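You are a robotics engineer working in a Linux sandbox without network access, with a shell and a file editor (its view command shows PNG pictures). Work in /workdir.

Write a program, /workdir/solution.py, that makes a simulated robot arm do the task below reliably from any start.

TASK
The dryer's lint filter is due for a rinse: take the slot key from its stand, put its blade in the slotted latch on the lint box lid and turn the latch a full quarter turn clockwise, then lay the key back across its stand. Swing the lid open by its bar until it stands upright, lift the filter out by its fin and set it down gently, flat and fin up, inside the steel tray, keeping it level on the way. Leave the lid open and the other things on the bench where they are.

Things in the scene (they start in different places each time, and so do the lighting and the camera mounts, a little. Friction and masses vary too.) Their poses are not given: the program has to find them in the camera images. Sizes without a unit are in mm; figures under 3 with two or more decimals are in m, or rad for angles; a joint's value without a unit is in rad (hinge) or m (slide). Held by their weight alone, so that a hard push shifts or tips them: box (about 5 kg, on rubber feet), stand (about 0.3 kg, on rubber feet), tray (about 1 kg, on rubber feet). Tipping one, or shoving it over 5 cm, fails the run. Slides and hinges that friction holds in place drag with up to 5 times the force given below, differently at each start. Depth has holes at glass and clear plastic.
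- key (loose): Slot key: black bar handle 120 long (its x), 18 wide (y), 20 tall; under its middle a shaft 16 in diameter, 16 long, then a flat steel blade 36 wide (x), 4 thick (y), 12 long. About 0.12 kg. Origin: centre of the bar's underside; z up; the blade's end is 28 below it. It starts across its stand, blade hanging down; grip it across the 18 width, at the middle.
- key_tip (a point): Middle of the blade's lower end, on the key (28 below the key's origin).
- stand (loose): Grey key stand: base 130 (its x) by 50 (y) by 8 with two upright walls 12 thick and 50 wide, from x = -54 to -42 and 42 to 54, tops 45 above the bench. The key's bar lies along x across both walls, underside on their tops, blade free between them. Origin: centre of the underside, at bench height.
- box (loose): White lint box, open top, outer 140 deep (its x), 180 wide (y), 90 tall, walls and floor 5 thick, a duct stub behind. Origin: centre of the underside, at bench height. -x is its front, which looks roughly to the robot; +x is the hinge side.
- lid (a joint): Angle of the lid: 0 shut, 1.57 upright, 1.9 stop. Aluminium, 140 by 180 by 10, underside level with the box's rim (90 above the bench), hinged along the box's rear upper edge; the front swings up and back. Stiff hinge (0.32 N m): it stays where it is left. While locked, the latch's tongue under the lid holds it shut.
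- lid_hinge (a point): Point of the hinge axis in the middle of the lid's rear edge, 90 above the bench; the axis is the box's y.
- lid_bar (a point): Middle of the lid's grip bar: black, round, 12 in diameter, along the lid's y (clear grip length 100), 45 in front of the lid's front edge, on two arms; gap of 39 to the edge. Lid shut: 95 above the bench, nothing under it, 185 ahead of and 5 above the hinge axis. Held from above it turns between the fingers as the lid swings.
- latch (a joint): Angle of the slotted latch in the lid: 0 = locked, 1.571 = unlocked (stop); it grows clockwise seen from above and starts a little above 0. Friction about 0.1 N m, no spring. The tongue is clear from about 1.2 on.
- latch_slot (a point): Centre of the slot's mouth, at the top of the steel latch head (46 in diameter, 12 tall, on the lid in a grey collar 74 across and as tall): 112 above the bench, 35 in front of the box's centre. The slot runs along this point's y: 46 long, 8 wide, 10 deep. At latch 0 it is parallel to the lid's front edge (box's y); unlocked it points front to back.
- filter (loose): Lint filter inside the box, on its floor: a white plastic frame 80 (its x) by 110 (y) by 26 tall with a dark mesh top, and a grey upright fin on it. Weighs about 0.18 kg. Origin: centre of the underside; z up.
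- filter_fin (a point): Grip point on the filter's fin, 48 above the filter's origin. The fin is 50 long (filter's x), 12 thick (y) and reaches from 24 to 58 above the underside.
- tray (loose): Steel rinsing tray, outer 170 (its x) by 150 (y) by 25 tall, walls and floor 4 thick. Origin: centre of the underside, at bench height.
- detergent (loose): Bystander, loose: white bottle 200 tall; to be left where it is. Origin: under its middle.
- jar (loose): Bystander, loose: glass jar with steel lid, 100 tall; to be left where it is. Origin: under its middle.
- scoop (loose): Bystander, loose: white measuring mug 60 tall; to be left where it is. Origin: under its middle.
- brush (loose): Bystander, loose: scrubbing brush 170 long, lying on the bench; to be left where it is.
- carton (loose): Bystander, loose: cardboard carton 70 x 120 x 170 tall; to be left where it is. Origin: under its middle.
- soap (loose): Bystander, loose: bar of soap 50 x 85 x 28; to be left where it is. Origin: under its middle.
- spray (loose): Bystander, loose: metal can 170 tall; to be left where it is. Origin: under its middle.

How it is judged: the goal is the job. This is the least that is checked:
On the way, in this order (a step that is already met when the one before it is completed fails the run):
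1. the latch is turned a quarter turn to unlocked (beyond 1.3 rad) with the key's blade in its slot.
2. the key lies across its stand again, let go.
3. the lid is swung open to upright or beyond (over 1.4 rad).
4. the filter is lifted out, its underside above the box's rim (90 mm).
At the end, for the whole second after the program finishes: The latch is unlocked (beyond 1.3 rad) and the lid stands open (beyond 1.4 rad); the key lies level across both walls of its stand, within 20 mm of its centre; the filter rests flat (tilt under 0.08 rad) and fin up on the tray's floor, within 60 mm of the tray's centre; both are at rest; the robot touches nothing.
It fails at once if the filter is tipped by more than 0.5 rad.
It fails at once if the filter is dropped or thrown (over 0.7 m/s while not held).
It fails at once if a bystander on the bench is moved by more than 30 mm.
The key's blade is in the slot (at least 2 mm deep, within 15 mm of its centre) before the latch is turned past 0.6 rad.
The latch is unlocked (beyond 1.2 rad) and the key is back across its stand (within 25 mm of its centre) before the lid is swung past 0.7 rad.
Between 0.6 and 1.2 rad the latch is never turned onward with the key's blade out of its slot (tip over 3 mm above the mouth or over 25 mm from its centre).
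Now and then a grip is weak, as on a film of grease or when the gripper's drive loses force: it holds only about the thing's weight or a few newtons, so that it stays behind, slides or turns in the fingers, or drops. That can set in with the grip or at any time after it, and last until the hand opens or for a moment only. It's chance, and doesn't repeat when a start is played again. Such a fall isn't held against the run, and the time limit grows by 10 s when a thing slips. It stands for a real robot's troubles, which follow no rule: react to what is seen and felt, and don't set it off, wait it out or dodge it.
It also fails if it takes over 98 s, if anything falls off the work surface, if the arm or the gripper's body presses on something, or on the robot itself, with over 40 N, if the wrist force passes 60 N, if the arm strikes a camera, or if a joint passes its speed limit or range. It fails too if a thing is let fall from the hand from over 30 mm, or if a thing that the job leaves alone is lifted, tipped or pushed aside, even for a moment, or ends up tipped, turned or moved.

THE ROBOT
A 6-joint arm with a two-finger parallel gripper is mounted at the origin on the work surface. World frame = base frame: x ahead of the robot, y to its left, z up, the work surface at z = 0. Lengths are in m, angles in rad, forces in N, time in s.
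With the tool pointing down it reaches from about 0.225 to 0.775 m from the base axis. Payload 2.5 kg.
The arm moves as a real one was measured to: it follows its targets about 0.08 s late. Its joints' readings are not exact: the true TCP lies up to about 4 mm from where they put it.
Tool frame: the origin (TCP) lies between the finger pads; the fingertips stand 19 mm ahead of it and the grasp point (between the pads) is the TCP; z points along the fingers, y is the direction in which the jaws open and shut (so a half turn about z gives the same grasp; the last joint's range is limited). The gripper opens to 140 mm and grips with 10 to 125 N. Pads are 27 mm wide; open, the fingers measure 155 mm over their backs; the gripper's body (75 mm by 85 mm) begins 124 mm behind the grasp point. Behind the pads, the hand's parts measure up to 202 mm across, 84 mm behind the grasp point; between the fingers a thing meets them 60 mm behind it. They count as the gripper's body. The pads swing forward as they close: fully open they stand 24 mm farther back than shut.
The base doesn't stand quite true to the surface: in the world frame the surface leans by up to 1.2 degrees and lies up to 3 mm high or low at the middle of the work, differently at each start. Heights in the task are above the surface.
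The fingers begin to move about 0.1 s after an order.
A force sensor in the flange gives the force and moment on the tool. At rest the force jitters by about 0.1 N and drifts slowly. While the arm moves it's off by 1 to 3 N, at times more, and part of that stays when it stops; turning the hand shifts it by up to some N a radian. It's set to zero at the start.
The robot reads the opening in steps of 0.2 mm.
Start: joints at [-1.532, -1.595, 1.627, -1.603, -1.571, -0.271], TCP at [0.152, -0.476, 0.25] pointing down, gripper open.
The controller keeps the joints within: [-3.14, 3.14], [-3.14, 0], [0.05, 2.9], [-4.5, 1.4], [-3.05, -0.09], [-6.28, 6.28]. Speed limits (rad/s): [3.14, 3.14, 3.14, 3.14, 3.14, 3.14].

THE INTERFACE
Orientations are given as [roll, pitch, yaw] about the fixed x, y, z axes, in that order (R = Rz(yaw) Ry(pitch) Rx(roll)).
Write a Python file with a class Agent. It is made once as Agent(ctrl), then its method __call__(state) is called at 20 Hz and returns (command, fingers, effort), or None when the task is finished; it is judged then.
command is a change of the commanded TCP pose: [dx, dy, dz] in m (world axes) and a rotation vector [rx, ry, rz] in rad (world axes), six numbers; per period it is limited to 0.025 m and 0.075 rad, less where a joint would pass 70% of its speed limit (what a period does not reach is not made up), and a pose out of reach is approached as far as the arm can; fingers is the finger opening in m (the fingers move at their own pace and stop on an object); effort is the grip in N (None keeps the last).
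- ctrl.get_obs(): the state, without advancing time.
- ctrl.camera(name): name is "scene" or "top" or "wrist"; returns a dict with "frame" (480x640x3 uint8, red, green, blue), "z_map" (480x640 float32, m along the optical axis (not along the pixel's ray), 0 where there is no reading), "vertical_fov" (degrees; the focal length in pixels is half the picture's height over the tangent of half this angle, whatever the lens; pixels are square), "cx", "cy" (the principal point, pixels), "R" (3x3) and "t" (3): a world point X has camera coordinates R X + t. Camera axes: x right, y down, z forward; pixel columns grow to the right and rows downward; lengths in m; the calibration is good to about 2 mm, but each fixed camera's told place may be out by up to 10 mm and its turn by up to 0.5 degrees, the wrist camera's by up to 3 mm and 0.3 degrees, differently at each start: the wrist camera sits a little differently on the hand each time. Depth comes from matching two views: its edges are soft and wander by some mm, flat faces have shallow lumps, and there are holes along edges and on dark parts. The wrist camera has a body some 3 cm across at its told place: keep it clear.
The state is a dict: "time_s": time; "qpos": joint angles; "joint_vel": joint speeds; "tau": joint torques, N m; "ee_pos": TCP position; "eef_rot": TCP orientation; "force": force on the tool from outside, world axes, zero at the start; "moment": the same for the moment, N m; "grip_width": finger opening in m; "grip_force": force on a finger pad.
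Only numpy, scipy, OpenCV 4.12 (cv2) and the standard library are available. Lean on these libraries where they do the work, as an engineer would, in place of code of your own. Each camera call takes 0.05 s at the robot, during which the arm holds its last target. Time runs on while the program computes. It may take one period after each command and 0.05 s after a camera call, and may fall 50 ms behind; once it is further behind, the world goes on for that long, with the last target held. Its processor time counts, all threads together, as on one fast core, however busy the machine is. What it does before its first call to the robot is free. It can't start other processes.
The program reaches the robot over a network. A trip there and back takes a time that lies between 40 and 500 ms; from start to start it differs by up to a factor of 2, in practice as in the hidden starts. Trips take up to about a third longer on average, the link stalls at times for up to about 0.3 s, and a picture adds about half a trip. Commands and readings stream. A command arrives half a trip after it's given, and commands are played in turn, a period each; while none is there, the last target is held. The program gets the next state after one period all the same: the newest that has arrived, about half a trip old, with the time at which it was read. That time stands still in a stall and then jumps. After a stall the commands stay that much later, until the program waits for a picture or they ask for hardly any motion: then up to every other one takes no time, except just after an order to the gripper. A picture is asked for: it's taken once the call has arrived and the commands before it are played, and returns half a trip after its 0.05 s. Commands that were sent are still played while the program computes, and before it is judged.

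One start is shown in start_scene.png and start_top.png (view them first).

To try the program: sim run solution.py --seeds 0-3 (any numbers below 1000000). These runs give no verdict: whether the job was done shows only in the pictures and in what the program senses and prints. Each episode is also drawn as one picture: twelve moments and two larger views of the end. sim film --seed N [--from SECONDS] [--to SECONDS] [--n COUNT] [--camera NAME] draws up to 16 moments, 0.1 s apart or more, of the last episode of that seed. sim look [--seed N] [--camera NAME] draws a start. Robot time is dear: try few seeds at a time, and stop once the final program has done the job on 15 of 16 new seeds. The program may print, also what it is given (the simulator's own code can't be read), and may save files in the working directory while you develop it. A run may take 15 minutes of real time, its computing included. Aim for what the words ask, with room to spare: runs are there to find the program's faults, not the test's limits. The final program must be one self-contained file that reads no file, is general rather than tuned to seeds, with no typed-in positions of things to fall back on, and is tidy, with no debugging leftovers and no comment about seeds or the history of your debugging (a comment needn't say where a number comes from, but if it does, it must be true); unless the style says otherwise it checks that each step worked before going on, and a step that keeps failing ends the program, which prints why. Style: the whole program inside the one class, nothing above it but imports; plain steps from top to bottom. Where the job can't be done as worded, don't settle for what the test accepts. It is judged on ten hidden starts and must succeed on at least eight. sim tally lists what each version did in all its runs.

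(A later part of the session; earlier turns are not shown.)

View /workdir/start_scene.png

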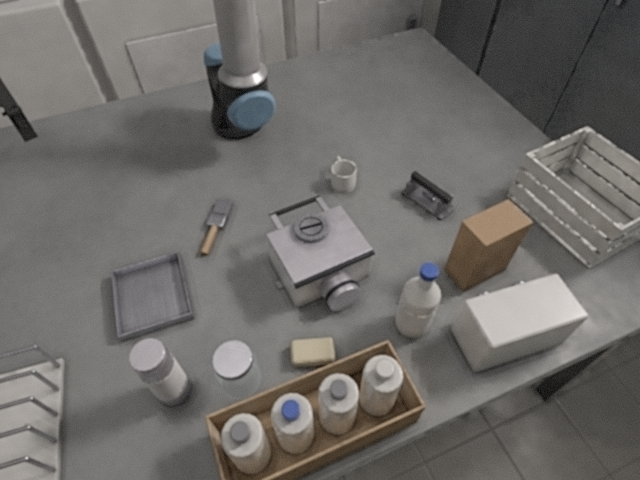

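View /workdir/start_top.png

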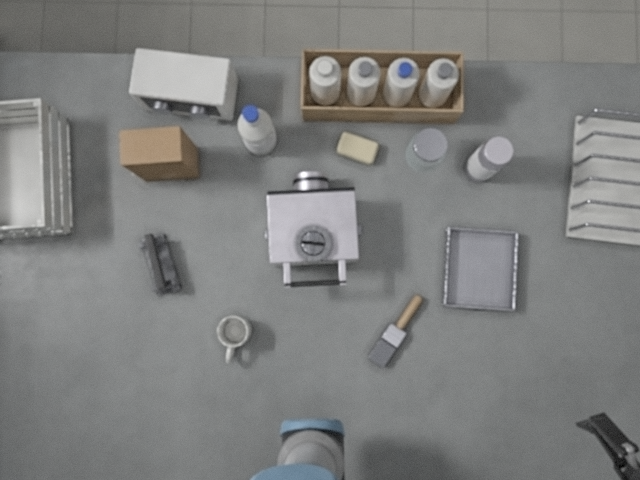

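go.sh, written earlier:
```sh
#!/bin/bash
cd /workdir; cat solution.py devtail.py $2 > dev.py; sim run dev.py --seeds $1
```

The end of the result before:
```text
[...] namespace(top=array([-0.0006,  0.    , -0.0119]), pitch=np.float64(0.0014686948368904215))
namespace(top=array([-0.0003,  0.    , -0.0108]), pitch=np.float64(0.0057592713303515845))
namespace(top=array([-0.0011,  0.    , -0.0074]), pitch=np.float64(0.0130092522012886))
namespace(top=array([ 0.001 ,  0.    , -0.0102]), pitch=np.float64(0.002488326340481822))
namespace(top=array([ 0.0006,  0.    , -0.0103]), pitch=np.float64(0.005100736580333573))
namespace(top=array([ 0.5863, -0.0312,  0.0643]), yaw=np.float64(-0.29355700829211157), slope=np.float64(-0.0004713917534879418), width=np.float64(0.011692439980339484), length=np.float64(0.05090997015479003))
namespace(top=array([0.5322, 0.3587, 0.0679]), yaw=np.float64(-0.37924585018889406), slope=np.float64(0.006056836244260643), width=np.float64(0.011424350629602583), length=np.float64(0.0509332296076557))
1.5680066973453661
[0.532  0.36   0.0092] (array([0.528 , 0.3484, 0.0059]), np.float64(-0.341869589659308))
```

```bash
cd /workdir; wc -l solution.py; ./go.sh 0-3
```

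```text
671 solution.py
seed 0: ran (63.44 s, 0.6 s of it while the program computed)
  peaks (forces smoothed over 0.04 s; joint_speed as a share of its limit): {'wrist_N': 21.57, 'joint_speed': 0.42}
  printed:
    4.2 find_latch [ 0.5504 -0.0167  0.1133] -1.8165
    4.2 find_lid_yaw -0.2129
    6.5 find_latch [ 0.5523 -0.0191  0.1134] -1.8148
    6.5 find_lid_yaw -0.2145
    8.7 find_outline [0.5268 0.3498 0.0058] -0.3491
    12.6 find_bar top=[ 0.4962 -0.304   0.0634] yaw=0.3091 slope=-0.0078 width=0.0176 length=0.1199
    12.6 find_shaft None
    12.6 find_outline [ 0.5022 -0.3041 -0.0017] 0.2738
    15.2 see_grip top=[ 0.0004  0.     -0.0122] pitch=0.0004
    17.6 see_grip top=[-0.      0.     -0.0122] pitch=0.0026
    20.4 see_grip top=[ 0.0001  0.     -0.0122] pitch=-0.0002
    25.2 see_grip top=[ 0.0004  0.     -0.0122] pitch=0.0016
    26.4 find_latch [ 0.5501 -0.0192  0.114 ] -3.3689
    29.2 see_grip top=[-0.0001  0.     -0.0122] pitch=0.0026
    32.8 find_bar top=[ 0.502  -0.3046  0.0635] yaw=0.2758 slope=-0.0008 width=0.0177 length=0.1187
    32.8 find_shaft None
    32.8 find_outline [ 0.5024 -0.3039 -0.0017] 0.2705
    44.8 find_lid_angle 1.5445
    46.2 find_bar top=[ 0.5866 -0.0312  0.0643] yaw=-0.2920 slope=0.0080 width=0.0120 length=0.0509
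    48.6 see_grip top=[0.0012 0.     0.0046] pitch=0.0049
    51.0 s, g: the filter slips in the fingers
    52.1 find_bar top=[ 0.5861 -0.0317  0.0642] yaw=-0.2873 slope=0.0019 width=0.0119 length=0.0517
    54.6 see_grip top=[ 0.001   0.     -0.0072] pitch=0.0031
    58.6 see_grip top=[ 0.0004  0.     -0.0072] pitch=0.0090
    61.9 find_bar top=[0.528  0.3487 0.0678] yaw=-0.3543 slope=0.0003 width=0.0118 length=0.0508
    Done.
    file 7014 mount [ 0.0021 -0.0002  0.    ]
seed 1: ran (58.4 s, 0.58 s of it while the program computed)
  peaks (forces smoothed over 0.04 s; joint_speed as a share of its limit): {'wrist_N': 15.62, 'joint_speed': 0.42}
  printed:
    4.4 find_latch [0.548  0.0387 0.1095] -1.4412
    4.4 find_lid_yaw 0.1992
    6.7 find_latch [0.5485 0.0345 0.1096] -1.4457
    6.7 find_lid_yaw 0.1974
    8.6 find_outline [ 0.4865  0.3208 -0.0015] 0.0259
    12.7 find_bar top=[ 0.503  -0.3607  0.0643] yaw=-0.1449 slope=-0.0017 width=0.0173 length=0.1197
    12.7 find_shaft None
    12.7 find_outline [ 0.5026 -0.3606 -0.0009] -0.1172
    15.2 see_grip top=[-0.0004  0.     -0.0122] pitch=0.0049
    18.4 see_grip top=[-0.0007  0.     -0.0123] pitch=0.0043
    21.2 see_grip top=[-0.0005  0.     -0.0123] pitch=0.0038
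    25.6 see_grip top=[-0.0007  0.     -0.0123] pitch=0.0057
    26.8 find_latch [0.5461 0.0355 0.1098] -2.9490
    29.9 see_grip top=[-0.0007  0.     -0.0123] pitch=0.0040
    33.2 find_bar top=[ 0.5038 -0.3606  0.0642] yaw=-0.1164 slope=-0.0045 width=0.0173 length=0.1201
    33.2 find_shaft None
    33.2 find_outline [ 0.5025 -0.359  -0.001 ] -0.1148
    46.1 find_lid_angle 1.5995
    47.5 find_bar top=[0.5817 0.0362 0.0603] yaw=0.2502 slope=0.0007 width=0.0119 length=0.0507
    49.9 see_grip top=[-0.0001  0.     -0.0073] pitch=0.0026
    53.7 see_grip top=[ 0.0001  0.     -0.0074] pitch=0.0025
    56.8 find_bar top=[0.4881 0.3206 0.0606] yaw=0.0363 slope=0.0000 width=0.0119 length=0.0511
    Done.
    file 19078 mount [0.002  0.0023 0.    ]
seed 2: ran (58.58 s, 0.53 s of it while the program computed)
  peaks (forces smoothed over 0.04 s; joint_speed as a share of its limit): {'wrist_N': 29.01, 'joint_speed': 0.42}
  printed:
    4.2 find_latch [ 0.5308 -0.0147  0.1086] -1.8803
    4.2 find_lid_yaw -0.1908
    6.5 find_latch [ 0.5333 -0.0174  0.1086] -1.8837
    6.5 find_lid_yaw -0.1900
    8.6 find_outline [0.5092 0.3394 0.0017] -0.2491
    12.5 find_bar top=[ 0.4793 -0.3229  0.0569] yaw=-0.4923 slope=-0.0126 width=0.0176 length=0.1191
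    12.5 find_shaft None
    12.5 find_outline [ 0.4803 -0.3223 -0.0077] -0.5303
    15.1 see_grip top=[-0.0001  0.     -0.0125] pitch=0.0029
    18.2 see_grip top=[ 0.      0.     -0.0124] pitch=0.0023
    21.2 see_grip top=[-0.0001  0.     -0.0124] pitch=0.0040
    25.6 see_grip top=[ 0.0001  0.     -0.0124] pitch=0.0038
    26.8 find_latch [ 0.5307 -0.0174  0.1088] -3.3351
    29.5 see_grip top=[-0.0001  0.     -0.0125] pitch=0.0028
    33.0 find_bar top=[ 0.4796 -0.3229  0.0573] yaw=-0.5300 slope=-0.0027 width=0.0169 length=0.1189
    33.0 find_shaft None
    33.0 find_outline [ 0.4803 -0.3224 -0.0077] -0.5444
    46.3 find_lid_angle 1.5467
    47.7 find_bar top=[ 0.5697 -0.026   0.0593] yaw=-0.2008 slope=-0.0013 width=0.0120 length=0.0515
    50.1 see_grip top=[ 0.0004  0.     -0.0075] pitch=-0.0036
    54.0 see_grip top=[ 0.0005  0.     -0.0075] pitch=0.0042
    57.1 find_bar top=[0.5098 0.3382 0.0637] yaw=-0.2559 slope=0.0061 width=0.0123 length=0.0505
    Done.
    file 20295 mount [ 0.0026 -0.0004  0.    ]
seed 3: ran (57.48 s, 0.62 s of it while the program computed)
  peaks (forces smoothed over 0.04 s; joint_speed as a share of its limit): {'wrist_N': 23.05, 'joint_speed': 0.42}
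  printed:
    4.1 find_latch [ 0.5199 -0.0292  0.1065] -1.7798
    4.1 find_lid_yaw 0.0392
    6.3 find_latch [ 0.5203 -0.0303  0.1065] -1.7792
    6.3 find_lid_yaw 0.0298
    8.5 find_outline [ 0.4695  0.3219 -0.0044] 0.0112
    12.5 find_bar top=[ 0.515  -0.3515  0.0585] yaw=-0.4329 slope=-0.0021 width=0.0178 length=0.1191
    12.5 find_shaft None
    12.5 find_outline [ 0.5173 -0.3549 -0.0069] -0.4113
    15.1 see_grip top=[-0.0002  0.     -0.0124] pitch=0.0021
    18.1 see_grip top=[-0.0003  0.     -0.0124] pitch=0.0031
    20.9 see_grip top=[-0.0004  0.     -0.0124] pitch=0.0044
    25.1 see_grip top=[-0.0001  0.     -0.0125] pitch=0.0031
    26.3 find_latch [ 0.5196 -0.0306  0.107 ] -3.1102
    29.1 see_grip top=[-0.0004  0.     -0.0124] pitch=0.0022
    32.3 find_bar top=[ 0.5162 -0.3554  0.0585] yaw=-0.4096 slope=-0.0028 width=0.0174 length=0.1206
    32.3 find_shaft None
    32.3 find_outline [ 0.5176 -0.3544 -0.0069] -0.3987
    45.2 find_lid_angle 1.5455
    46.6 find_bar top=[ 0.5596 -0.0237  0.0587] yaw=-0.0489 slope=-0.0004 width=0.0126 length=0.0512
    48.9 see_grip top=[ 0.0003  0.     -0.0076] pitch=-0.0000
    53.0 see_grip top=[ 0.0002  0.     -0.0076] pitch=-0.0001
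    55.9 find_bar top=[0.4687 0.3218 0.0582] yaw=-0.0071 slope=0.0086 width=0.0127 length=0.0503
    Done.
    file 3287 mount [0.0008 0.0004 0.    ]
seed 0 drawn, picture: /workdir/pics/film_12_0.png
seed 1 drawn, picture: /workdir/pics/film_12_1.png
seed 2 drawn, picture: /workdir/pics/film_12_2.png
seed 3 drawn, picture: /workdir/pics/film_12_3.png
4 run
```

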